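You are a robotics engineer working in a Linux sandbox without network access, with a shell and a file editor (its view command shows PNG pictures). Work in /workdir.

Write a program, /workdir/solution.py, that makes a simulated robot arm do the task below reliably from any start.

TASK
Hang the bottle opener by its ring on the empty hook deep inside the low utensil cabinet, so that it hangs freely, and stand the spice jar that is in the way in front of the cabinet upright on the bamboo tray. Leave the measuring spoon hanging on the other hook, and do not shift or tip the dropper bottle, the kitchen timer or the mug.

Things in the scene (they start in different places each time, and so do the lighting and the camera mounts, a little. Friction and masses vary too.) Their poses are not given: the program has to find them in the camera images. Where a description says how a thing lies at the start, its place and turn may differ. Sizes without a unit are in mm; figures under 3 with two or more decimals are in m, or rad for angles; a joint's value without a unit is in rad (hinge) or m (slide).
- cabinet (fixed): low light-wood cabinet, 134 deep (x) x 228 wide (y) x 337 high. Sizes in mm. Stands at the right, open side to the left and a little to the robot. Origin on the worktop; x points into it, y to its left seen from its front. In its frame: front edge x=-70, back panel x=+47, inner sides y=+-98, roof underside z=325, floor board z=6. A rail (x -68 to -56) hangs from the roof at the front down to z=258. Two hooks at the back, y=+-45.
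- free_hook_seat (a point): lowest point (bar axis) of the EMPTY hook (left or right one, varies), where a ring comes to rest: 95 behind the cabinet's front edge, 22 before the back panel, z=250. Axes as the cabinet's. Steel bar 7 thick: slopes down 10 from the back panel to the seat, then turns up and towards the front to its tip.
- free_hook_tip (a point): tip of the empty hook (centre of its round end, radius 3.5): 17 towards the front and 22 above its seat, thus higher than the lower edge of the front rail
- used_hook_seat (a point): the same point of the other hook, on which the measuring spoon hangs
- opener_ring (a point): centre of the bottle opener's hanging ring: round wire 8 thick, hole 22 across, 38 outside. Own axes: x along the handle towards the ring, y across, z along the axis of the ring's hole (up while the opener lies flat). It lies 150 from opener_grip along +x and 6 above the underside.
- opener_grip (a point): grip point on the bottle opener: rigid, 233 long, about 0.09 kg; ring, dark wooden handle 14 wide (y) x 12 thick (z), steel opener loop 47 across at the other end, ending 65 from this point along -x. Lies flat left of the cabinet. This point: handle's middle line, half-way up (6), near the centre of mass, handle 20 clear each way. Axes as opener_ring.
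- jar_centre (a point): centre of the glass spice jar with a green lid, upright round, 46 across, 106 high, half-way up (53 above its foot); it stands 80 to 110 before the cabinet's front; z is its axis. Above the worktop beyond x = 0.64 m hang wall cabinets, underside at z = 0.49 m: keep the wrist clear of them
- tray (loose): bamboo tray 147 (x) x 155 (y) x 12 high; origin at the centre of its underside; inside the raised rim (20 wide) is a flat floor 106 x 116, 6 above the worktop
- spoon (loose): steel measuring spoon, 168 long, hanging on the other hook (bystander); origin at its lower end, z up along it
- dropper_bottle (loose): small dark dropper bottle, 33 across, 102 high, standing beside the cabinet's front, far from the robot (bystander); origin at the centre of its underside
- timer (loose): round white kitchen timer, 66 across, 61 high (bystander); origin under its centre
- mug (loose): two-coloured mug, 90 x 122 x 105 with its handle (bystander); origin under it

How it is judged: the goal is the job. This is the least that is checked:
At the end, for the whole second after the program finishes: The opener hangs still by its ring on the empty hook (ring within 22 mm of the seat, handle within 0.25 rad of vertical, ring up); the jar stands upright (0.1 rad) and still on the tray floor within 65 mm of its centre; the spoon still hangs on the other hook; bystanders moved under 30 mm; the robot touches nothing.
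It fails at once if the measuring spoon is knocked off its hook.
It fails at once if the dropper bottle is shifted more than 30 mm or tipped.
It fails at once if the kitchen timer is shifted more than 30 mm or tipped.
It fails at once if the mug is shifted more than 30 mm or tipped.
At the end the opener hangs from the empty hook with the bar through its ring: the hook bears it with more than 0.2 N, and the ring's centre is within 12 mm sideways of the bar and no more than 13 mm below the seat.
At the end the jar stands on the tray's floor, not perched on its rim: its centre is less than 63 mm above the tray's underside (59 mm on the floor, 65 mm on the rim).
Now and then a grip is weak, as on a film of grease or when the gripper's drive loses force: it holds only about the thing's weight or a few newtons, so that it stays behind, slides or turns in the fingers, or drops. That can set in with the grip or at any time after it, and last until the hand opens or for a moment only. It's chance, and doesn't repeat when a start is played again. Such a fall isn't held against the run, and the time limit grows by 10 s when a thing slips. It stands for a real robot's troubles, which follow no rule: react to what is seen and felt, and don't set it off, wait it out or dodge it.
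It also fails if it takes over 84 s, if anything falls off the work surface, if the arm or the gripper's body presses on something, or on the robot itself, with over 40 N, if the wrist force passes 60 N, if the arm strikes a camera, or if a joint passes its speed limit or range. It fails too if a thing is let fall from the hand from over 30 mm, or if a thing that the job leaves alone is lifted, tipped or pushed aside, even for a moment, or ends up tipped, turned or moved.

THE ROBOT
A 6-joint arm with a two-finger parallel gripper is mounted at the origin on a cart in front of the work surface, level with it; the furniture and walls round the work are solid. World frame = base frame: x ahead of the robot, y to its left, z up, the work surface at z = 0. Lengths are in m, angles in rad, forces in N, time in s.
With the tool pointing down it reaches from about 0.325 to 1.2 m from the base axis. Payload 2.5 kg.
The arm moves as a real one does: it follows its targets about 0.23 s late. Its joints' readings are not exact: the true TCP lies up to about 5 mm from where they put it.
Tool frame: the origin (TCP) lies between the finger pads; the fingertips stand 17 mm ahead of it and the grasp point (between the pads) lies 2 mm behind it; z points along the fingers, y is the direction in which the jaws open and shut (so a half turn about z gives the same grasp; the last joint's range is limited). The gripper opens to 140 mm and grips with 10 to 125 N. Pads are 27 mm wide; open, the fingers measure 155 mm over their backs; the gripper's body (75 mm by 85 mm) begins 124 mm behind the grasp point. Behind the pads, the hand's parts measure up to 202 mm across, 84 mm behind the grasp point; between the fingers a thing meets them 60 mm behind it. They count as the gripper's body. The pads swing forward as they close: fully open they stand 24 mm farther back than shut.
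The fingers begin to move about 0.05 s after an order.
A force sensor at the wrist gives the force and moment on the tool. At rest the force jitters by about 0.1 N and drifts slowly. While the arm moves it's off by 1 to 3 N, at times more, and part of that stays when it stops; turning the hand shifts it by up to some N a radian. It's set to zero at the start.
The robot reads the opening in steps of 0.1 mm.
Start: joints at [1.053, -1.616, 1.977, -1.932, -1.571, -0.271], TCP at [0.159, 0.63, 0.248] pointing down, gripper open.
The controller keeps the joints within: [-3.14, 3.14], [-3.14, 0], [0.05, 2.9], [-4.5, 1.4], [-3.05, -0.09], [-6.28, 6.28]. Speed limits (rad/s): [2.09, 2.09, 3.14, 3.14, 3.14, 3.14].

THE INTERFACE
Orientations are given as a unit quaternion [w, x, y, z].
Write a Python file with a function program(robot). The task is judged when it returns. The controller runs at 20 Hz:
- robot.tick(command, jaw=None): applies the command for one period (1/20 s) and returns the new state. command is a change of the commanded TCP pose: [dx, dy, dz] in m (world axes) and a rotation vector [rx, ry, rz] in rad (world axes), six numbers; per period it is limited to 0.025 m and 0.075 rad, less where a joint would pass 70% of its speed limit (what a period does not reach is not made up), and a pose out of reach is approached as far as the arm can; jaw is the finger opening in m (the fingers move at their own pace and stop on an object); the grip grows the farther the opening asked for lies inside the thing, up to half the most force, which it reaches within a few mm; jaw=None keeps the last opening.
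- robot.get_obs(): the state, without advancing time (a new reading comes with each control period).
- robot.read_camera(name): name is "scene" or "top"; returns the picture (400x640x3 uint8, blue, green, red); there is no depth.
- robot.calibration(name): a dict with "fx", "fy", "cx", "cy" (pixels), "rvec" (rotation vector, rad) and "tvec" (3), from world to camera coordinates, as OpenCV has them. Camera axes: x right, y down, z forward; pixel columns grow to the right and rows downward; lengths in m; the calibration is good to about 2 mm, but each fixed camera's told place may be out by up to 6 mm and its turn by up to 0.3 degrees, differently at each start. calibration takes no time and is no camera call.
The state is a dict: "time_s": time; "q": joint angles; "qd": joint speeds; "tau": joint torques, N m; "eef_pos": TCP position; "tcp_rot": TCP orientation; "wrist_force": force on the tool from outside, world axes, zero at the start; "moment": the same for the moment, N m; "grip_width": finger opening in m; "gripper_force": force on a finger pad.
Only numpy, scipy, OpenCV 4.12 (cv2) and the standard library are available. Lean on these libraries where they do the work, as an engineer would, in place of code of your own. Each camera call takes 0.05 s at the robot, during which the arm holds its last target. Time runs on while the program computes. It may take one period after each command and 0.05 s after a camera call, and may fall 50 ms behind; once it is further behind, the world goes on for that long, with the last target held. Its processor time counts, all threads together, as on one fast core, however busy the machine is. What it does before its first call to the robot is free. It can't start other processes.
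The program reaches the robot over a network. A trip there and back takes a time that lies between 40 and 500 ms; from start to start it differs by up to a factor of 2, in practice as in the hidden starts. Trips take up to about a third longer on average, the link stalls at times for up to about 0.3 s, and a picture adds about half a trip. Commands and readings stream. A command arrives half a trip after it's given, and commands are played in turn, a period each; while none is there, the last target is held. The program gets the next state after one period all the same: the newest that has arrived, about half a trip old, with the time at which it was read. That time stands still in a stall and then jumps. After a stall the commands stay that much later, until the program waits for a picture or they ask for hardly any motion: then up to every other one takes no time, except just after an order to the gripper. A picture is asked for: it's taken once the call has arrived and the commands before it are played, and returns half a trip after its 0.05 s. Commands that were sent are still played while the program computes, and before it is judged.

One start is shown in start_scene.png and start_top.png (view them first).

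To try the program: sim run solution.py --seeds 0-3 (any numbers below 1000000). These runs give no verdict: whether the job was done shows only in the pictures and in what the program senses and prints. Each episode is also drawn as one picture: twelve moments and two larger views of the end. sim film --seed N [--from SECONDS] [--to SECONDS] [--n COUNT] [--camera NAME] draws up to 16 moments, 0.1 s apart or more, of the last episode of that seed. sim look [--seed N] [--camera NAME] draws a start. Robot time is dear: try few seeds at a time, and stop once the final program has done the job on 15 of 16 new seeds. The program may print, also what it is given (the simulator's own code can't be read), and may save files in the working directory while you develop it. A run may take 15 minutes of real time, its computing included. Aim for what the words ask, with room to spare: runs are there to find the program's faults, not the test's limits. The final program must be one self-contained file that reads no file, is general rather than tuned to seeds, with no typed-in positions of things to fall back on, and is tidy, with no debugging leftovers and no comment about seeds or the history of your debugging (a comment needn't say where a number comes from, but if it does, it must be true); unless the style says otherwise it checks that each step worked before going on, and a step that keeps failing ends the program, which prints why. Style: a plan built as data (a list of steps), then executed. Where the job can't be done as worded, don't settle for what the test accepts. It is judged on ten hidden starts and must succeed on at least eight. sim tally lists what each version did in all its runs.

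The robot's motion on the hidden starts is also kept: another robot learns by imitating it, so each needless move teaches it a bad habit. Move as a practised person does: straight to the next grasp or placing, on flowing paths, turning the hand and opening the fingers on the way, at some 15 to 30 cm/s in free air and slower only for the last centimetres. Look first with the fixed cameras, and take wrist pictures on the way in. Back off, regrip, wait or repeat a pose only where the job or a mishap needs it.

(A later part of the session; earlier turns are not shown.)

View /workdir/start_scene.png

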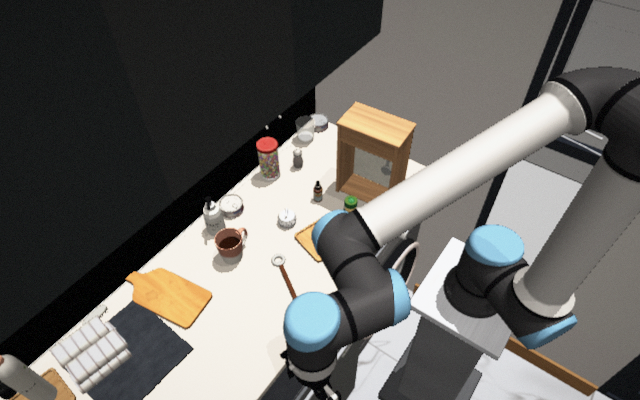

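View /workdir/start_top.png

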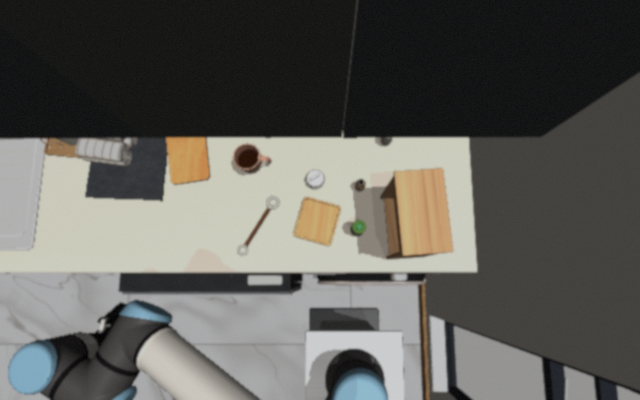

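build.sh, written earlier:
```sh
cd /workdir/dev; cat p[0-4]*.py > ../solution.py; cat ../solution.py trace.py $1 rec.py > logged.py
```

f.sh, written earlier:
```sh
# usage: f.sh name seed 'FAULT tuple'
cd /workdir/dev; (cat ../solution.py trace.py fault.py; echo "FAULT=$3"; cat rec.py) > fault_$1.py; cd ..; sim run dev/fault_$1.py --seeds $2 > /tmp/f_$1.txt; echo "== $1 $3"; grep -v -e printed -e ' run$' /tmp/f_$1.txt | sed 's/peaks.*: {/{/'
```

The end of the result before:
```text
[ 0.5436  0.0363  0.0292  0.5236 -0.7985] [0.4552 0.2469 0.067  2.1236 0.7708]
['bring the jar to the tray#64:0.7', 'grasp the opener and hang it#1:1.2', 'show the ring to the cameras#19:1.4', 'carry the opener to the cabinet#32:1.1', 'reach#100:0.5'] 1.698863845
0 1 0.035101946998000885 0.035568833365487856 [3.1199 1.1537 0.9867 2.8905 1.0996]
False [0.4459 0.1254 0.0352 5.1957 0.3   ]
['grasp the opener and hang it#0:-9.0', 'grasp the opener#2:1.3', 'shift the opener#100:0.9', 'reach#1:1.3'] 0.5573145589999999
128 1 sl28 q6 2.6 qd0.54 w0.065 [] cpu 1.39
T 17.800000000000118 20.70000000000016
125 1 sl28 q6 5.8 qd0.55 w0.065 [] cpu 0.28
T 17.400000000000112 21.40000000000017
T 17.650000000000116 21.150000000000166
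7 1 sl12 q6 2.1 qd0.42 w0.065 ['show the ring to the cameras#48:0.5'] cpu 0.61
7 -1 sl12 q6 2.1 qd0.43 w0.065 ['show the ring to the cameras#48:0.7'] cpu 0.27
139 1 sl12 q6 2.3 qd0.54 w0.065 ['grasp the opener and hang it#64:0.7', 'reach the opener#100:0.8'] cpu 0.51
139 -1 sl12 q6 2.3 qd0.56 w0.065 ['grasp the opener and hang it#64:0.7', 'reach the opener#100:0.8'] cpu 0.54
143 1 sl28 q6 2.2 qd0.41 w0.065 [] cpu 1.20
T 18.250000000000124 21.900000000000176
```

```bash
cd /workdir; sh dev/build.sh; wc -l solution.py; cat dev/p4_job.py; cat dev/f.sh
```

```bash
cd /workdir; cat dev/p0_head.py dev/p3_motion.py; cat dev/rec.py
```

```text
1404 solution.py
# ---------------------------------------------------------------- planning

# The grips are light, so that a thing that meets something gives way in the fingers.
JAR_OPEN, LID_SHUT, BODY_SHUT = 0.085, 0.0441, 0.0432
OPENER_OPEN, OPENER_SHUT, OPENER_LET_GO = 0.046, 0.0126, 0.030
# The jar is carried low by its lid: if it slips, the fingers feel it go and it has little way to fall.
JAR_GRASP_Z, JAR_LIFT, JAR_SPEED = 0.102, 0.030, 0.21
GRIP_AT = 0.008  # along the handle, which keeps the pads off the loop
TIP_CLEARANCE = 0.003
CLEAR_Z = 0.160  # the fingers pass over everything on the worktop
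BORNE = 0.6  # the lift that shows that something else bears the opener


@dataclass
class Hold:
    """How the hand holds a long thing that it picks up lying and turns upright.

    slant is the angle by which the hand leans back towards the thing's head (the opener's ring),
    so that it still points down when the thing is upright. head is the head's place along the
    hand's axes. error is where the cameras see the hand less where its joints put it.
    """
    slant: float
    head: np.ndarray
    error: np.ndarray

    @classmethod
    def planned(cls, slant, ahead, below):
        """With the lying thing's head that far ahead of and below the TCP."""
        axes = np.array(hand_axes(np.array([0, 0, 0, 0, -slant])))
        return cls(slant, axes @ [ahead, 0, -below], np.zeros(3))

    def hand(self, head, heading, rise):
        """The hand pose that puts the head at a point, the thing rising to it at an angle."""
        pose = np.r_[head - self.error, heading, rise - self.slant]
        pose[:3] -= self.head @ np.array(hand_axes(pose))
        return pose

    def point(self, poses, back=0.0):
        """Where the thing's axis is, that far back from its head."""
        x, y, z = hand_axes(poses)
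        offset = self.head + back * np.array([-np.cos(self.slant), 0, np.sin(self.slant)])
        return poses[..., :3] + self.error + offset[0] * x + offset[1] * y + offset[2] * z

    def corrected(self, pose, seen):
        """The hold with the head as seen. A small offset is the arm's and the cameras' error;
        beyond that, the thing has slid or turned in the fingers."""
        hand, thing = np.array(hand_axes(pose)), opener_axes(pose[3], pose[4] + self.slant)
        along, _, through = thing @ (seen - self.point(pose))
        slid = along - np.clip(along / 2, -0.004, 0.004)
        swung = through - np.clip(through, -0.008, 0.008)
        head = self.head + hand @ ([slid, 0, swung] @ thing)
        turn = np.arctan2(-swung, np.linalg.norm(self.head) + slid)
        return Hold(self.slant + turn, head, seen - pose[:3] - head @ hand)


def opener_balls(hold, poses):
    ring, loop = hold.point(poses), hold.point(poses, RING_AT - LOOP_AT)
    return Balls((ring, ring, RING_RADIUS, 1), (ring, loop, 0.008, 10), (loop, loop, LOOP_RADIUS, 1))


def jar_balls(hold, poses):
    return Balls((hold.point(poses, 0.01), hold.point(poses, JAR_HEIGHT - 0.01), JAR_RADIUS, 4))


class Job:
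    """The robot, what is known of the scene, and the moves chosen so far."""

    def __init__(self, robot):
        self.robot, self.arm = robot, Arm(robot)
        self.home = self.arm.pose
        self.cameras = {name: Camera.told(robot.calibration(name)) for name in ("top", "scene")}
        self.whites, self.backgrounds = {}, {}
        self.cabinet = self.side = self.tray = self.jar = self.opener = self.first_place = None
        self.bystanders = []
        self.jar_placed = self.opener_clear = self.opener_hung = False
        self.jar_carry = self.hold = self.pick = self.carry = self.look = self.way_in = None

    def pictures(self):
        images = {name: self.robot.read_camera(name) for name in self.cameras}
        for name in images.keys() - self.whites.keys():
            self.whites[name] = worktop_colour(self.cameras[name], images[name])
        return {name: Picture(image, self.whites[name]) for name, image in images.items()}

    def tray_distance(self, point):
        """How far outside the tray's edge a point is."""
        return box(point[0] - self.tray.x, point[1] - self.tray.y, TRAY_HALF, TRAY_HALF, self.tray.yaw)

    def room(self, poses, opening, load=None, mind_jar=True):
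        """The tightest clearance along some poses, as a share of the clearance wanted."""
        spoon = self.cabinet.world([SPOON_BOWL[0], -self.side * HOOK_Y, 0])
        things = self.bystanders + [(*spoon[:2], 0.02, RAIL_EDGE)]
        if mind_jar:
            jar = self.jar if self.jar_placed else self.tray
            things.append((jar.x, jar.y, JAR_RADIUS + 0.002, JAR_HEIGHT + TRAY_FLOOR))
        joints, upper, fore, end = arm_balls(poses)
        shares = [room_around(fore, self.cabinet, things) / 0.025,
                  room_around(end, self.cabinet, things) / 0.025,
                  (end.centres[..., 2] - end.radii).min() / 0.025,
                  upper.gap_to(end) / 0.04,
                  room_around(finger_balls(poses, opening), self.cabinet, things) / 0.010,
                  np.minimum(joints - JOINT_LOW, JOINT_HIGH - joints)[:, :5].min() / 0.1]
        if load is not None:
            shares.append(room_around(load, self.cabinet, things) / 0.015)
        return min(shares)


def roomiest(options, room, purpose, mishap=None):
    """The first option with all the room wanted, or else the one with the most."""
    best, most = None, 0.0
    for option in options:
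        share = room(option)
        if share >= 1:
            return option
        if share > most:
            best, most = option, share
    if best is None:
        raise Failure(f"there is no clear way to {purpose}", mishap)
    return best


# A via point: its rise above both ends, how far it is drawn towards the robot, and the shares
# of the travel, the turn and the lean done by then. None is the direct way.
DETOURS = [None, *itertools.product(
    ((0.04, 0.0), (0.04, 0.07), (0.11, 0.0), (0.11, 0.09)),
    ((0.5, 0.5, 0.5), (0.5, 0.75, 0.35), (0.4, 0.25, 0.45), (0.4, 0.85, 0.8), (0.8, 0.9, 0.7), (0.15, 0.6, 0.4)))]


def legs_across(start, goal, detour):
    """Legs from one pose to another. A detour passes over things on the worktop, or keeps the
    wrist clear of the wall cabinets."""
    if detour is None:
        return [(goal, FAST)]
    (rise, draw), shares = detour
    via = start + np.repeat(shares, [3, 1, 1]) * (goal - start)
    via[0] -= draw
    return [(at_height(via, max(start[2], goal[2]) + rise), FAST), (goal, FAST)]


def poses_above(grasp):
    """Where to come down from or lift to: leaning as at the grasp, or less to spare the wrist."""
    return [(grasp + [-draw * abs(grasp[4]), 0, height, 0, 0]) * [1, 1, 1, 1, lean]
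            for height, lean, draw in ((0.065, 1.0, 0), (0.065, 0.3, 0), (0.075, 0.4, 0.08), (0.13, 0.3, 0))]


def carries(pick, goal, last_legs=()):
    """Paths that lift a thing and turn it on the way to a goal, the most direct first."""
    goals = [nearest_turn(goal, pick[3])]
    if abs(goals[0][3] - pick[3]) > 2.5:
        goals.append(goals[0] - [0, 0, 0, np.sign(goals[0][3] - pick[3]) * 2 * np.pi, 0])
    for detour, lifted, goal in itertools.product(DETOURS, poses_above(pick), goals):
        down = [(raised(goal, -depth), speed) for depth, speed in last_legs]
        yield trajectory(pick, [(lifted, STEADY), *legs_across(lifted, goal, detour), *down])


def way_to(job, carry, opening, purpose, mind_jar):
    """A path for the empty hand: up from among the things, across, and down to where a carry starts."""
    arm, grasp = job.arm, carry[0]
    start = facing(arm.pose, grasp[3])
    roll = arm_joints(np.vstack([np.linspace(start, grasp, 6), carry]))[0][:, 5]
    roll += arm.state["q"][5] - roll[0]
    if abs(roll).max() > 5.2:  # turning the other way keeps the last joint within its range
        start = facing(start, start[3] - np.sign(roll[-1]) * np.pi)
    clear = at_height(start, max(start[2], CLEAR_Z))
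    down = [(raised(grasp, 0.018), STEADY), (grasp, SLOW)]
    options = (trajectory(start, [(clear, STEADY), *legs_across(clear, above, detour), *down])
               for detour, above in itertools.product(DETOURS, poses_above(grasp)))
    return roomiest(options, lambda poses: job.room(poses[10::3], opening, mind_jar=mind_jar), purpose)


def standing_jar_carries(job):
    """Ways to take the jar by its top and set it in the middle of the tray."""
    jar = np.array([job.jar.x, job.jar.y, JAR_HEIGHT])
    climb = TRAY_FLOOR if job.tray_distance(jar) > 0 else 0.0
    for lift, lean, turn in itertools.product((JAR_LIFT, 0.15), (0.0, 0.12, 0.24), (0.0, 0.4, -0.4, 0.8, 1.6)):
        hold = Hold.planned(np.pi / 2 - lean, JAR_HEIGHT - JAR_GRASP_Z, 0.0)
        pick = hold.hand(jar, job.cabinet.yaw + turn, np.pi / 2)
        goal = np.r_[job.tray.x, job.tray.y, pick[2] + climb, pick[3:]]
        legs = [(raised(pick, lift), STEADY), (at_height(goal, pick[2] + lift), JAR_SPEED),
                (raised(goal, 0.012), STEADY), (goal, 0.04)]
        yield hold, trajectory(pick, legs, blend=0.4)


def toppled_jar_carries(job):
    """Ways to take the lying jar by its middle and turn it upright on to the tray."""
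    jar = job.jar
    under = TRAY_RIM - 0.003 if job.tray_distance([jar.x, jar.y]) < 0.045 else 0.0
    lid = [jar.x, jar.y, under + JAR_RADIUS] + JAR_HEIGHT / 2 * direction(jar.lid_yaw)
    for slant, turn in itertools.product((0.8, 0.6), (0.0, 1.6, -1.6, 3.1)):
        hold = Hold.planned(slant, JAR_HEIGHT / 2 - 0.008, 0.006)
        pick = hold.hand(lid, jar.lid_yaw, 0.0)
        above = hold.hand(job.tray.world([0, 0, TRAY_FLOOR + JAR_HEIGHT + 0.05]), jar.lid_yaw + turn, np.pi / 2)
        for poses in itertools.islice(carries(pick, above, [(0.035, STEADY), (0.05, 0.03)]), 8):
            yield hold, poses


def choose_jar_carry(job):
    def room(option):
        hold, poses = option
        return min(job.room(poses[::4], LID_SHUT, jar_balls(hold, poses[10::4]), mind_jar=False),
                   job.room(poses[[0, 8, 12, -1]], JAR_OPEN, mind_jar=False))

    options = standing_jar_carries(job) if job.jar.lid_yaw is None else toppled_jar_carries(job)
    job.jar_carry = roomiest(options, room, "bring the jar to the tray")[1]


HANGING_STYLES = [np.radians([threading, hanging, swerve]) for hanging, swerve, threading
                  in itertools.product((89, 84), (15, 11), (65, 70, 60, 75))]
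BEFORE_TIP = 2  # the number of the hanging leg that ends in front of the hook's tip


def hanging_legs(job, hold, threading, hanging, swerve):
    """Under the rail, up before the hook, over its tip, down its bar, and upright on to the seat.

    The ring is threaded leaning forward, so that it faces the steep bar. The hand comes in from
    the middle of the cabinet, by the angle swerve, to clear the side wall.
    """
    heading = job.cabinet.yaw + job.side * swerve
    tip = HOOK_TIP - [0, 0.001]
    low = RAIL_EDGE - RING_RADIUS - 0.012
    ring_path = [((FRONT - 0.025, low), 0.014, threading, STEADY),
                 ((-0.032, low), 0.0, threading, STEADY),
                 (tip - 0.018 * np.array([np.sin(threading), -np.cos(threading)]), 0.0, threading, 0.08),
                 (tip, 0.0, threading, 0.04),
                 (HOOK_SEAT + [-0.003, 0.005], 0.0, threading, 0.035)]
    ring_path += [(HOOK_SEAT + [0.006 * share - 0.002, 0.0025], 0.0, threading + share * (hanging - threading), 0.08)
                  for share in (0.25, 0.5, 0.75, 1.0)]
    ring_path += [(HOOK_SEAT + [0.0025, -0.0065], 0.0, hanging, 0.02)]
    return [(hold.hand(job.cabinet.world([x, job.side * (HOOK_Y - inward), z]), heading, rise), speed)
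            for (x, z), inward, rise, speed in ring_path]


def hanging_room(job, legs):
    return job.room(np.array([pose for pose, _ in legs]), OPENER_LET_GO)


def opener_grasp(job, slant, along):
    """The hold and the hand pose that take the lying opener that far along from its grip point."""
    fingers = job.opener.world([[along, side * (OPENER_OPEN / 2 + 0.008), 0] for side in (1, -1)])
    under = TRAY_RIM if min(map(job.tray_distance, fingers)) < 0.01 else 0.0
    height = TIP_CLEARANCE + 0.017 * np.cos(slant) + 0.0135 * abs(np.sin(slant))
    hold = Hold.planned(slant, RING_AT - along, height - HANDLE_Z)
    return hold, hold.hand(job.opener.world([RING_AT, 0, under + HANDLE_Z]), job.opener.yaw, 0)


def choose_hold(job):
    """The slant of the grasp that has room both on the worktop and in the cabinet.

    Returns the angle at which the ring can then be threaded.
    """
    holds, picks = zip(*(opener_grasp(job, slant, GRIP_AT) for slant in np.radians([28, 33, 23, 38, 18, 12])))
    at_pick = [job.room(np.array([pick, raised(pick, 0.05)]), OPENER_OPEN) for pick in picks]
    options = ((number, style) for style in HANGING_STYLES for number in range(len(holds)) if at_pick[number] > 0)
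    number, style = roomiest(
        options, lambda o: min(at_pick[o[0]], hanging_room(job, hanging_legs(job, holds[o[0]], *o[1]))),
        "grasp the opener and hang it")
    job.hold, job.pick = holds[number], picks[number]
    return style[0]


def choose_look(job, threading):
    """A pose on the way into the cabinet at which both cameras see the ring."""
    def room(pose):
        points = [job.hold.point(pose), job.hold.point(pose, 0.06)]
        view = min(view_room(pose, camera, points) for camera in job.cameras.values()) / 0.035
        if view <= 0:
            return view
        return min(view, job.room(pose[None], HANDLE_WIDTH, opener_balls(job.hold, pose[None])))

    def out_of_the_way(option):
        turn, steeper, y, z = option
        return abs(turn - job.side * 0.25) + 1.5 * steeper + 4 * abs(y - job.side * 0.02) + 3 * z

    options = itertools.product((-0.15, 0.0, 0.15, 0.3), (0.0, 0.12, 0.24), (job.side * 0.02, 0.05), (0.25, 0.29))
    poses = (job.hold.hand(job.cabinet.world([FRONT - 0.08, y, z]), job.cabinet.yaw + turn, threading + steeper)
             for turn, steeper, y, z in sorted(options, key=out_of_the_way))
    job.look = roomiest(poses, room, "show the ring to the cameras")


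def opener_carry_room(job, hold, poses):
    poses = poses[poses[:, 2] > poses[0, 2] + 0.03][::3]
    return job.room(poses, HANDLE_WIDTH, opener_balls(hold, poses))


def choose_opener_carry(job):
    choose_look(job, choose_hold(job))
    job.carry = roomiest(carries(job.pick, job.look), lambda poses: opener_carry_room(job, job.hold, poses),
                         "carry the opener to the cabinet")


def choose_opener_shift(job):
    """Any grasp that reaches an opener which has fallen awkwardly, and a way back to where it first lay."""
    grasps = (opener_grasp(job, slant, along) for along in (GRIP_AT, 0.03, 0.055, 0.08)
              for slant in (0.0, -0.3, 0.3, -0.6, 0.6))
    job.hold, job.pick = roomiest(grasps, lambda g: job.room(np.array([g[1], raised(g[1], 0.05)]), OPENER_OPEN),
                                  "grasp the opener")
    above = job.hold.hand(job.first_place.world([RING_AT, 0, 0.07]), job.first_place.yaw, 0)
    job.carry = roomiest(carries(job.pick, above, [(0.04, STEADY), (0.056, SLOW)]),
                         lambda poses: opener_carry_room(job, job.hold, poses), "shift the opener")


# ---------------------------------------------------------------- the steps

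def survey(job):
    job.backgrounds = pictures = job.pictures()
    job.cabinet, job.cameras = find_cabinet(job.cameras, pictures)
    job.side = find_free_side(job.cameras["scene"], pictures["scene"], job.cabinet)
    top = job.cameras["top"], pictures["top"]
    job.jar = find_standing_jar(*top)
    job.tray = find_tray(*top, job.cabinet)
    job.opener = job.first_place = find_opener(*top, job.cabinet)
    job.bystanders = find_bystanders(*top, job.cabinet)


def choose_moves(job):
    if not job.jar_placed:
        choose_jar_carry(job)
    job.opener_clear = True
    if not job.opener_hung:
        try:
            choose_opener_carry(job)
        except Failure:
            if job.opener is job.first_place:
                raise
            job.opener_clear = False
            choose_opener_shift(job)


def take_hold(arm, opening, thing):
    if not arm.grip(opening):
        arm.trail = [arm.pose]
        if arm.squeeze < 0.05:
            raise Failure(f"the fingers closed without meeting the {thing}", f"{thing} dropped")
        raise Failure(f"the grip on the {thing} is weak", f"{thing} left behind")


def check_held(arm, thing, grasp):
    """Fail if the fingers are empty. Lost before the hand moved aside, the thing is where it was."""
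    if arm.squeeze < 0.05:
        aside = np.linalg.norm(arm.readings[0]["eef_pos"][:2] - grasp[:2])
        if aside < 0.004 and arm.distance_to(grasp) < 0.035:
            raise Failure(f"the {thing} stayed behind", f"{thing} left behind")
        raise Failure(f"the {thing} slipped from the fingers", f"{thing} dropped")


def reach_jar(job):
    job.arm.follow(way_to(job, job.jar_carry, JAR_OPEN, "reach the jar", mind_jar=False), jaw=JAR_OPEN)


def grip_jar(job):
    take_hold(job.arm, LID_SHUT if job.jar.lid_yaw is None else BODY_SHUT, "jar")


def carry_jar(job):
    arm = job.arm
    arm.follow(job.jar_carry, lambda: check_held(arm, "jar", job.jar_carry[0]))
    arm.settle(0.001)
    check_held(arm, "jar", job.jar_carry[0])


def release_jar(job):
    job.arm.move_fingers(JAR_OPEN, 0.16)
    job.jar, job.jar_placed = Jar(job.tray.x, job.tray.y), True


def reach_opener(job):
    job.arm.follow(way_to(job, job.carry, OPENER_OPEN, "reach the opener", mind_jar=True), jaw=OPENER_OPEN)


def grip_opener(job):
    take_hold(job.arm, OPENER_SHUT, "opener")


def carry_opener(job):
    arm = job.arm
    arm.follow(job.carry, lambda: check_held(arm, "opener", job.pick))


def lay_opener_down(job):
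    job.arm.settle(0.002)
    check_held(job.arm, "opener", job.pick)
    job.arm.move_fingers(OPENER_OPEN)
    job.opener = job.first_place
    choose_moves(job)


def sight_ring_in_hand(job):
    """See where the ring really is, relative to the cabinet, and lay out the way in from there."""
    arm = job.arm
    arm.settle()
    check_held(arm, "opener", job.pick)
    if arm.squeeze < FIRM_GRIP:
        raise Failure("the grip on the opener has gone weak", "opener askew")
    arm.pose = nearest_turn(arm.pose, job.cabinet.yaw)
    ring = find_held_ring(job.cameras, job.pictures(), job.backgrounds, job.hold.point(arm.pose),
                          arm.pose[3], arm.pose[4] + job.hold.slant)
    if ring is None:
        raise Failure("the ring is not where the hand should hold it", "opener askew")
    hold = job.hold.corrected(arm.pose, ring)
    job.way_in = roomiest((hanging_legs(job, hold, *style) for style in HANGING_STYLES),
                          lambda legs: hanging_room(job, legs), "hang the opener as it is held", "opener askew")
    job.hold = hold


def hook_opener(job):
    """Thread the ring on to the hook and lower it until the hook is felt to bear it."""
    arm = job.arm
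    weight, force = arm.weight, arm.state["wrist_force"]
    tip_x = job.cabinet.local(job.way_in[BEFORE_TIP + 1][0][:3])[0]

    def check_fingers():
        if arm.squeeze < 0.05:
            raise Failure("the opener slipped from the fingers at the cabinet", "opener dropped inside")

    def watch():
        check_fingers()
        if job.cabinet.local(arm.state["eef_pos"])[0] > tip_x:
            return
        if arm.squeeze < FIRM_GRIP:
            raise Failure("the grip on the opener went weak on the way in", "hook missed")
        if (np.linalg.norm(arm.state["wrist_force"] - force) > 12
                or (arm.distance_to(job.way_in[BEFORE_TIP][0]) < 0.012 and weight - arm.weight > BORNE)):
            raise Failure("the opener touched something on the way in", "hook missed")

    arm.follow(trajectory(arm.pose, job.way_in, blend=0.4), watch)
    trail = arm.trail
    for lower in (0.0, 0.004, 0.004):
        if lower:
            arm.follow(trajectory(arm.pose, [(raised(arm.pose, -lower), 0.02)], blend=0.2))
            arm.trail = trail = trail + arm.trail
        arm.settle()
        check_fingers()
        if weight - arm.weight > BORNE:
            return
    raise Failure("the hook does not bear the opener", "hook missed")


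def release_opener(job):
    """Let go, and draw the fingers back along themselves and out of the cabinet."""
    arm = job.arm
    arm.move_fingers(OPENER_LET_GO, 0.06)
    job.opener_hung = True
    back = arm.pose - np.r_[0.05 * hand_axes(arm.pose)[2], 0, 0]
    arm.follow(trajectory(arm.pose, [(back, 0.1), (job.look, STEADY)]))


def opener_seen_hanging(job, picture):
    """Whether the handle shows under the free hook; None if that place is out of view."""
    camera = job.cameras["scene"]
    ends = job.cabinet.world([[HOOK_SEAT[0], job.side * HOOK_Y, z] for z in (0.085, 0.125)])
    sight = np.linspace(ends, ends + 0.15 * (camera.place - ends), 40)[3:]
    walls = box_distance(job.cabinet.local(sight)[:, :, None], *CABINET_BOXES[:4].swapaxes(0, 1))
    if walls.min() < 0.008 or view_room(job.arm.pose, camera, ends) < 0.015:
        return None
    return handle_contrast(camera, picture, ends) > 0.04


def jar_seen_on_tray(job, pictures):
    """Whether the lid shows above the tray's floor; None if that place is out of view."""
    lid = np.array([job.jar.x, job.jar.y, JAR_HEIGHT + TRAY_FLOOR])
    for name, camera in job.cameras.items():
        if view_room(job.arm.pose, camera, [lid]) > 0.03:
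            near = grid(lid, EX, steps(0.04, CELL), EY, steps(0.04, CELL))
            green = camera.sample(pictures[name].green, near)
            return cv2.blur(green, (7, 7))[6:-6, 6:-6].max() > 0.1
    return None


def inspect(job):
    job.arm.settle(0.004)
    pictures = job.pictures()
    if opener_seen_hanging(job, pictures["scene"]) is False:
        job.opener_hung = False
        raise Failure("the opener is not on the hook", "opener dropped")
    if jar_seen_on_tray(job, pictures) is False:
        raise Failure("the jar does not stand on the tray", "jar dropped")


# ---------------------------------------------------------------- after a mishap

def return_to_jar(job):
    job.arm.move_fingers(JAR_OPEN, 0.25)
    job.arm.retrace()


def return_to_opener(job):
    job.arm.move_fingers(OPENER_OPEN, 0.25)
    job.arm.retrace()


def back_out(job):
    job.arm.retrace()


def back_out_empty(job):
    job.arm.move_fingers(OPENER_LET_GO, 0.25)
    job.arm.retrace()


def lay_opener_back(job):
    """Lay the opener where it was picked up; the worktop turns it flat in the light grip."""
    arm = job.arm
    arm.pose, arm.trail = facing(arm.pose, job.carry[-1][3]), list(job.carry)
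    arm.retrace(lambda: check_held(arm, "opener", job.look), short_by=0.003)
    arm.settle(0.002)
    arm.move_fingers(OPENER_OPEN)


def stand_back(job, shares=(0.3, 0.45, 0.6, 0.8, 1.0)):
    """Move towards the start pose until the top camera sees the worktop round the hand's place."""
    arm = job.arm
    if arm.jaw < JAR_OPEN and arm.pose[2] < CLEAR_Z:
        arm.move_fingers(min(arm.jaw + 0.02, JAR_OPEN), 0.25)
    start = arm.pose
    points = worktop(0.0)[15::12, ::12].reshape(-1, 3)
    points = points[np.linalg.norm(points[:, :2] - arm.state["eef_pos"][:2], axis=1) < 0.25]
    up = at_height(start, max(start[2], CLEAR_Z))
    goals = [np.r_[start[:2] + share * (job.home - start)[:2], job.home[2], start[3], 0.0] for share in shares]
    goal = next((pose for pose in goals[:-1] if view_room(pose, job.cameras["top"], points) > 0.01
                 and job.room(pose[None], arm.jaw) >= 1), goals[-1])
    options = (trajectory(start, [(lifted, STEADY), *legs_across(lifted, goal, detour)])
               for detour, lifted in itertools.product(DETOURS, (up, up * [1, 1, 1, 1, 0.3])))
    arm.follow(roomiest(options, lambda poses: job.room(poses[12::3], arm.jaw), "stand back"))
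    arm.settle(0.004)


def go_home(job):
    stand_back(job, shares=(1.0,))


def look_again(job):
    """Find whichever of the tray, the jar and the opener are in view and may have moved."""
    pictures = job.pictures()
    top = job.cameras["top"], pictures["top"]
    if not job.jar_placed or jar_seen_on_tray(job, pictures) is False:
        job.jar = find_dropped_jar(*top)
        if view_room(job.arm.pose, top[0], [job.tray.world([0, 0, 0])]) > 0.1:
            job.tray = find_tray(*top, job.cabinet)
        job.jar_placed = job.jar.lid_yaw is None and job.tray_distance([job.jar.x, job.jar.y]) < 0.022 - TRAY_HALF
    job.opener_hung = job.opener_hung or bool(opener_seen_hanging(job, pictures["scene"]))
    if not job.opener_hung:
        job.opener = find_opener(*top, job.cabinet)


def step_away(job):
    """Clear the hand from the jar when that was the last thing to be put in its place."""
    if job.arm.jaw == JAR_OPEN and job.arm.pose[2] < CLEAR_Z:
        stand_back(job)


# ---------------------------------------------------------------- the plan

class Step(NamedTuple):
    name: str
    action: Callable
    unless: str = None  # the Job's flag that makes this step unnecessary


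PLAN = [
    Step("look at the scene", survey),
    Step("choose the moves", choose_moves),
    Step("reach for the jar", reach_jar, "jar_placed"),
    Step("grip the jar", grip_jar, "jar_placed"),
    Step("carry the jar to the tray", carry_jar, "jar_placed"),
    Step("let go of the jar", release_jar, "jar_placed"),
    Step("reach for the hemmed-in opener", reach_opener, "opener_clear"),
    Step("grip the hemmed-in opener", grip_opener, "opener_clear"),
    Step("shift the opener into the clear", carry_opener, "opener_clear"),
    Step("lay the opener down", lay_opener_down, "opener_clear"),
    Step("reach for the opener", reach_opener, "opener_hung"),
    Step("grip the opener", grip_opener, "opener_hung"),
    Step("carry the opener to the cabinet", carry_opener, "opener_hung"),
    Step("sight the ring", sight_ring_in_hand, "opener_hung"),
    Step("hook the ring on", hook_opener, "opener_hung"),
    Step("let go of the opener", release_opener, "opener_hung"),
    Step("step away", step_away),
    Step("check the job", inspect),
]

STAND_BACK = [Step("stand back", stand_back), Step("look again", look_again)]

# For each mishap: the steps that deal with it, and the earlier step that the plan goes back to.
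RECOVERIES = {
    "jar left behind": ([Step("return to the jar", return_to_jar)], grip_jar),
    "jar dropped": (STAND_BACK, choose_moves),
    "opener left behind": ([Step("return to the opener", return_to_opener)], grip_opener),
    "opener dropped": (STAND_BACK, choose_moves),
    "opener askew": ([Step("lay the opener back", lay_opener_back), *STAND_BACK], choose_moves),
    "hook missed": ([Step("back out", back_out)], sight_ring_in_hand),
    "opener dropped inside": ([Step("back out", back_out_empty), *STAND_BACK], choose_moves),
    "out of sight": ([Step("clear the view", go_home), Step("look again", look_again)], choose_moves),
}
TRIES = 4


def execute(job):
    """Run the plan, recovering from mishaps, until it is done or a step keeps failing."""
    remedy, done, failures = [], 0, Counter()
    while remedy or done < len(PLAN):
        if remedy:
            step, *remedy = remedy
        else:
            step, done = PLAN[done], done + 1
        if step.unless and getattr(job, step.unless):
            continue
        try:
            step.action(job)
        except Failure as failure:
            failures[step] += 1
            print(f"{job.arm.state['time_s']:.1f} s, {step.name}: {failure}")
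            if failure.mishap is None or step is PLAN[0] or failures[step] >= TRIES:
                print("Giving up: the job is not done.")
                return
            remedy, resume = RECOVERIES[failure.mishap]
            done = max(number for number, earlier in enumerate(PLAN[:done + 1]) if earlier.action is resume)
    print(f"{job.arm.state['time_s']:.1f} s: the jar is on the tray and the opener on its hook.")


def program(robot):
    execute(Job(robot))
# usage: f.sh name seed 'FAULT tuple'
cd /workdir/dev; (cat ../solution.py trace.py fault.py; echo "FAULT=$3"; cat rec.py) > fault_$1.py; cd ..; sim run dev/fault_$1.py --seeds $2 > /tmp/f_$1.txt; echo "== $1 $3"; grep -v -e printed -e ' run$' /tmp/f_$1.txt | sed 's/peaks.*: {/{/'
```

```text
"""Stand the spice jar on the tray, then hang the bottle opener on the empty hook.

Units are m, rad, N and s. A hand pose is (x, y, z, heading, lean): the jaws always
open horizontally, across the heading, and lean tips the fingers from straight down
towards the heading.
"""
import itertools
from collections import Counter, deque
from dataclasses import dataclass
from typing import Callable, NamedTuple

import cv2
import numpy as np
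from scipy.ndimage import gaussian_filter1d, uniform_filter1d
from scipy.optimize import least_squares
from scipy.spatial.transform import Rotation

cv2.setNumThreads(1)

PERIOD = 0.05
EX, EY, EZ = np.eye(3)

# Cabinet, in its own frame.
FRONT, BACK_PANEL, INNER_SIDE, FLOOR_BOARD = -0.070, 0.047, 0.098, 0.006
ROOF_X, ROOF_Y, ROOF_Z = (FRONT, 0.064), 0.114, 0.337
ROOF_EDGE_Z = 0.3335  # the height at which the roof's outline shows
RAIL_EDGE = 0.258
HOOK_Y = 0.045
HOOK_TIP, HOOK_SEAT = np.array([0.008, 0.272]), np.array([0.025, 0.250])  # (x, z)
SPOON_BOWL = (0.024, 0.115)  # (x, z)

WALL_CABINETS = np.array([(0.64, -2.0, 0.49), (2.0, 2.0, 2.0)])  # opposite corners, in the world

# Opener, along its handle from the grip point.
RING_AT, RING_RADIUS = 0.150, 0.019
LOOP_AT, LOOP_RADIUS = -0.0415, 0.0235
HANDLE = (-0.016, 0.129)  # the part that shows brown
HANDLE_WIDTH, HANDLE_Z = 0.014, 0.006

JAR_RADIUS, JAR_HEIGHT = 0.023, 0.106
TRAY_HALF, TRAY_FLOOR, TRAY_RIM = 0.0755, 0.006, 0.012


class Failure(Exception):
    """A step did not work. mishap names the recovery to try, if there is one."""

    def __init__(self, reason, mishap=None):
        super().__init__(reason)
        self.mishap = mishap


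def direction(angle):
    return np.array([np.cos(angle), np.sin(angle), 0.0])


def dot(a, b):
    return np.sum(a * b, axis=-1)


def wrap(angle):
    return (angle + np.pi) % (2 * np.pi) - np.pi


@dataclass
class Frame:
    """An upright frame on the worktop."""
    x: float
    y: float
    yaw: float

    @property
    def axes(self):
        return np.array([direction(self.yaw), direction(self.yaw + np.pi / 2), EZ])

    def world(self, points):
        return np.asarray(points) @ self.axes + [self.x, self.y, 0.0]

    def local(self, points):
        return (np.asarray(points) - [self.x, self.y, 0.0]) @ self.axes.T


# ---------------------------------------------------------------- motion

FAST, STEADY, SLOW = 0.28, 0.15, 0.05
TURN_SPEED = 1.3
FIRM_GRIP = 6.0
MOMENT_ARM = 0.365  # from the point the moment is told about to the fingertips


def trajectory(start, legs, blend=0.5):
    """Poses, one for each period, along straight legs (pose, speed) with rounded corners."""
    corners = np.array([start] + [pose for pose, _ in legs])
    poses = np.linspace(corners[:-1], corners[1:], 6, endpoint=False, axis=1).reshape(-1, 5)
    poses = np.vstack([poses, corners[-1]])
    change, swing = np.diff(poses, axis=0), np.diff(arm_joints(poses)[0], axis=0)
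    seconds = np.max([np.linalg.norm(change[:, :3], axis=1) / np.repeat([s for _, s in legs], 6),
                      np.linalg.norm(change[:, 3:], axis=1) / TURN_SPEED,
                      (abs(swing) / (0.55 * JOINT_SPEED)).max(axis=1)], axis=0)
    clock = np.r_[0, np.cumsum(seconds)]
    window = 2 * round(blend / PERIOD / 4) + 1
    times = np.arange(-window, np.ceil(clock[-1] / PERIOD) + window) * PERIOD
    poses = np.stack([np.interp(times, clock, column) for column in poses.T], axis=1)
    for _ in range(2):
        poses = uniform_filter1d(poses, window, axis=0, mode="nearest")
    return poses[2:]


def raised(pose, height):
    return pose + [0, 0, height, 0, 0]


def at_height(pose, z):
    return raised(pose, z - pose[2])


def nearest_turn(pose, heading):
    """The same pose, told with the heading (in whole turns) nearest to the one given."""
    return np.r_[pose[:3], heading + wrap(pose[3] - heading), pose[4]]


def facing(pose, heading):
    """The same hand pose, told with the heading (in half turns) nearest to the one given."""
    halves = round((heading - pose[3]) / np.pi)
    return np.r_[pose[:3], pose[3] + halves * np.pi, pose[4] * (-1) ** halves]


class Arm:
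    """Streams poses to the robot and keeps its latest readings."""

    def __init__(self, robot):
        self.robot = robot
        self.readings = deque([robot.get_obs()], maxlen=3)
        x = Rotation.from_quat(self.state["tcp_rot"], scalar_first=True).apply(EX)
        self.pose = np.r_[self.state["eef_pos"], np.arctan2(x[1], x[0]), np.arcsin(x[2])]
        self.jaw = self.state["grip_width"]
        self.trail = [self.pose]

    @property
    def state(self):
        return self.readings[-1]

    @property
    def squeeze(self):
        return np.median([state["gripper_force"] for state in self.readings])

    @property
    def weight(self):
        """What the leaning hand and its load seem to weigh at the fingertips.

        This comes from the wrist's moment, which is far steadier than its force.
        """
        weights = []
        for state in self.readings:
            axis = np.cross(EZ, Rotation.from_quat(state["tcp_rot"], scalar_first=True).apply(EZ))
            weights.append(state["moment"] @ axis / (axis @ axis) / MOMENT_ARM)
        return np.median(weights)

    def distance_to(self, pose):
        return np.linalg.norm(self.state["eef_pos"] - pose[:3])

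    def send(self, pose):
        turn = hand_rotation(pose) * hand_rotation(self.pose).inv()
        state = self.robot.tick(np.r_[pose[:3] - self.pose[:3], turn.as_rotvec()], jaw=self.jaw)
        if state["time_s"] > self.state["time_s"]:
            self.readings.append(state)
        self.pose = pose

    def follow(self, poses, watch=None, jaw=None):
        """Run along poses. watch may raise a Failure; jaw is taken up a third of the way along."""
        self.pose = facing(self.pose, poses[0][3])
        self.trail = [self.pose]
        for number, pose in enumerate(poses):
            if jaw is not None and number >= len(poses) / 3:
                self.jaw = jaw
            self.send(pose)
            self.trail.append(pose)
            if watch:
                watch()

    def retrace(self, watch=None, short_by=0.0):
        """Go back along the last path, at the pace it was run, ending short_by above its start."""
        back = np.array([self.pose] * 3 + self.trail[::-1] + self.trail[:1] * 3)
        back[:, 2] += np.linspace(0, short_by, len(back))
        self.follow(uniform_filter1d(back, 5, axis=0, mode="nearest"), watch)

    def wait_for(self, condition, seconds=2.0):
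        for _ in range(round(seconds / PERIOD)):
            if condition():
                return True
            self.send(self.pose)
        return condition()

    def settle(self, within=0.0006):
        """Wait until the readings show the arm on its target, or resting on something just short of it."""
        def settled():
            resting = all(abs(state["qd"]).max() < 0.005 for state in self.readings)
            return self.distance_to(self.pose) < (0.004 if resting else within)

        if not self.wait_for(settled, 3.0):
            raise Failure("the arm does not reach its target")

    def move_fingers(self, opening, speed=0.12):
        count = max(round(abs(opening - self.jaw) / speed / PERIOD), 1)
        for jaw in np.linspace(self.jaw, opening, count + 1)[1:]:
            self.jaw = float(jaw)
            self.send(self.pose)

    def grip(self, opening):
        """Close the fingers; True if they hold something firmly."""
        self.wait_for(lambda: self.state["grip_width"] > opening + 0.008)
        self.move_fingers(opening)
        self.wait_for(lambda: self.state["grip_width"] < opening + 0.003)
        return self.wait_for(lambda: self.squeeze > FIRM_GRIP, 0.6)




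import pickle as _pickle, time as _time, traceback as _tb
class _Rec:
    def __init__(s,r): s.r=r;s.log=[];s.pics=[];s.notes=[];s.cpu=_time.process_time()
    def tick(s,c,jaw=None):
        cpu=_time.process_time()-s.cpu
        o=s.r.tick(c,jaw);s.log.append((np.array(c),jaw,o,cpu));s.cpu=_time.process_time();return o
    def get_obs(s): return s.r.get_obs()
    def calibration(s,n): return s.r.calibration(n)
    def read_camera(s,n):
        i=s.r.read_camera(n);s.pics.append((n,len(s.log),i,s.r.get_obs()));return i
_program=program
NOTES={}
def program(robot):
    r=_Rec(robot);name='/workdir/dev/logs/%d.pkl'%(_time.time_ns()//1000%10**10);o0=robot.get_obs()
    try: _program(r)
    except Exception: print(_tb.format_exc())
    finally:
        _pickle.dump(dict(log=r.log,pics=r.pics,obs=o0,notes=NOTES,**{'cal_'+n:robot.calibration(n) for n in('top','scene')}),open(name,'wb'));print('LOG',name)
```

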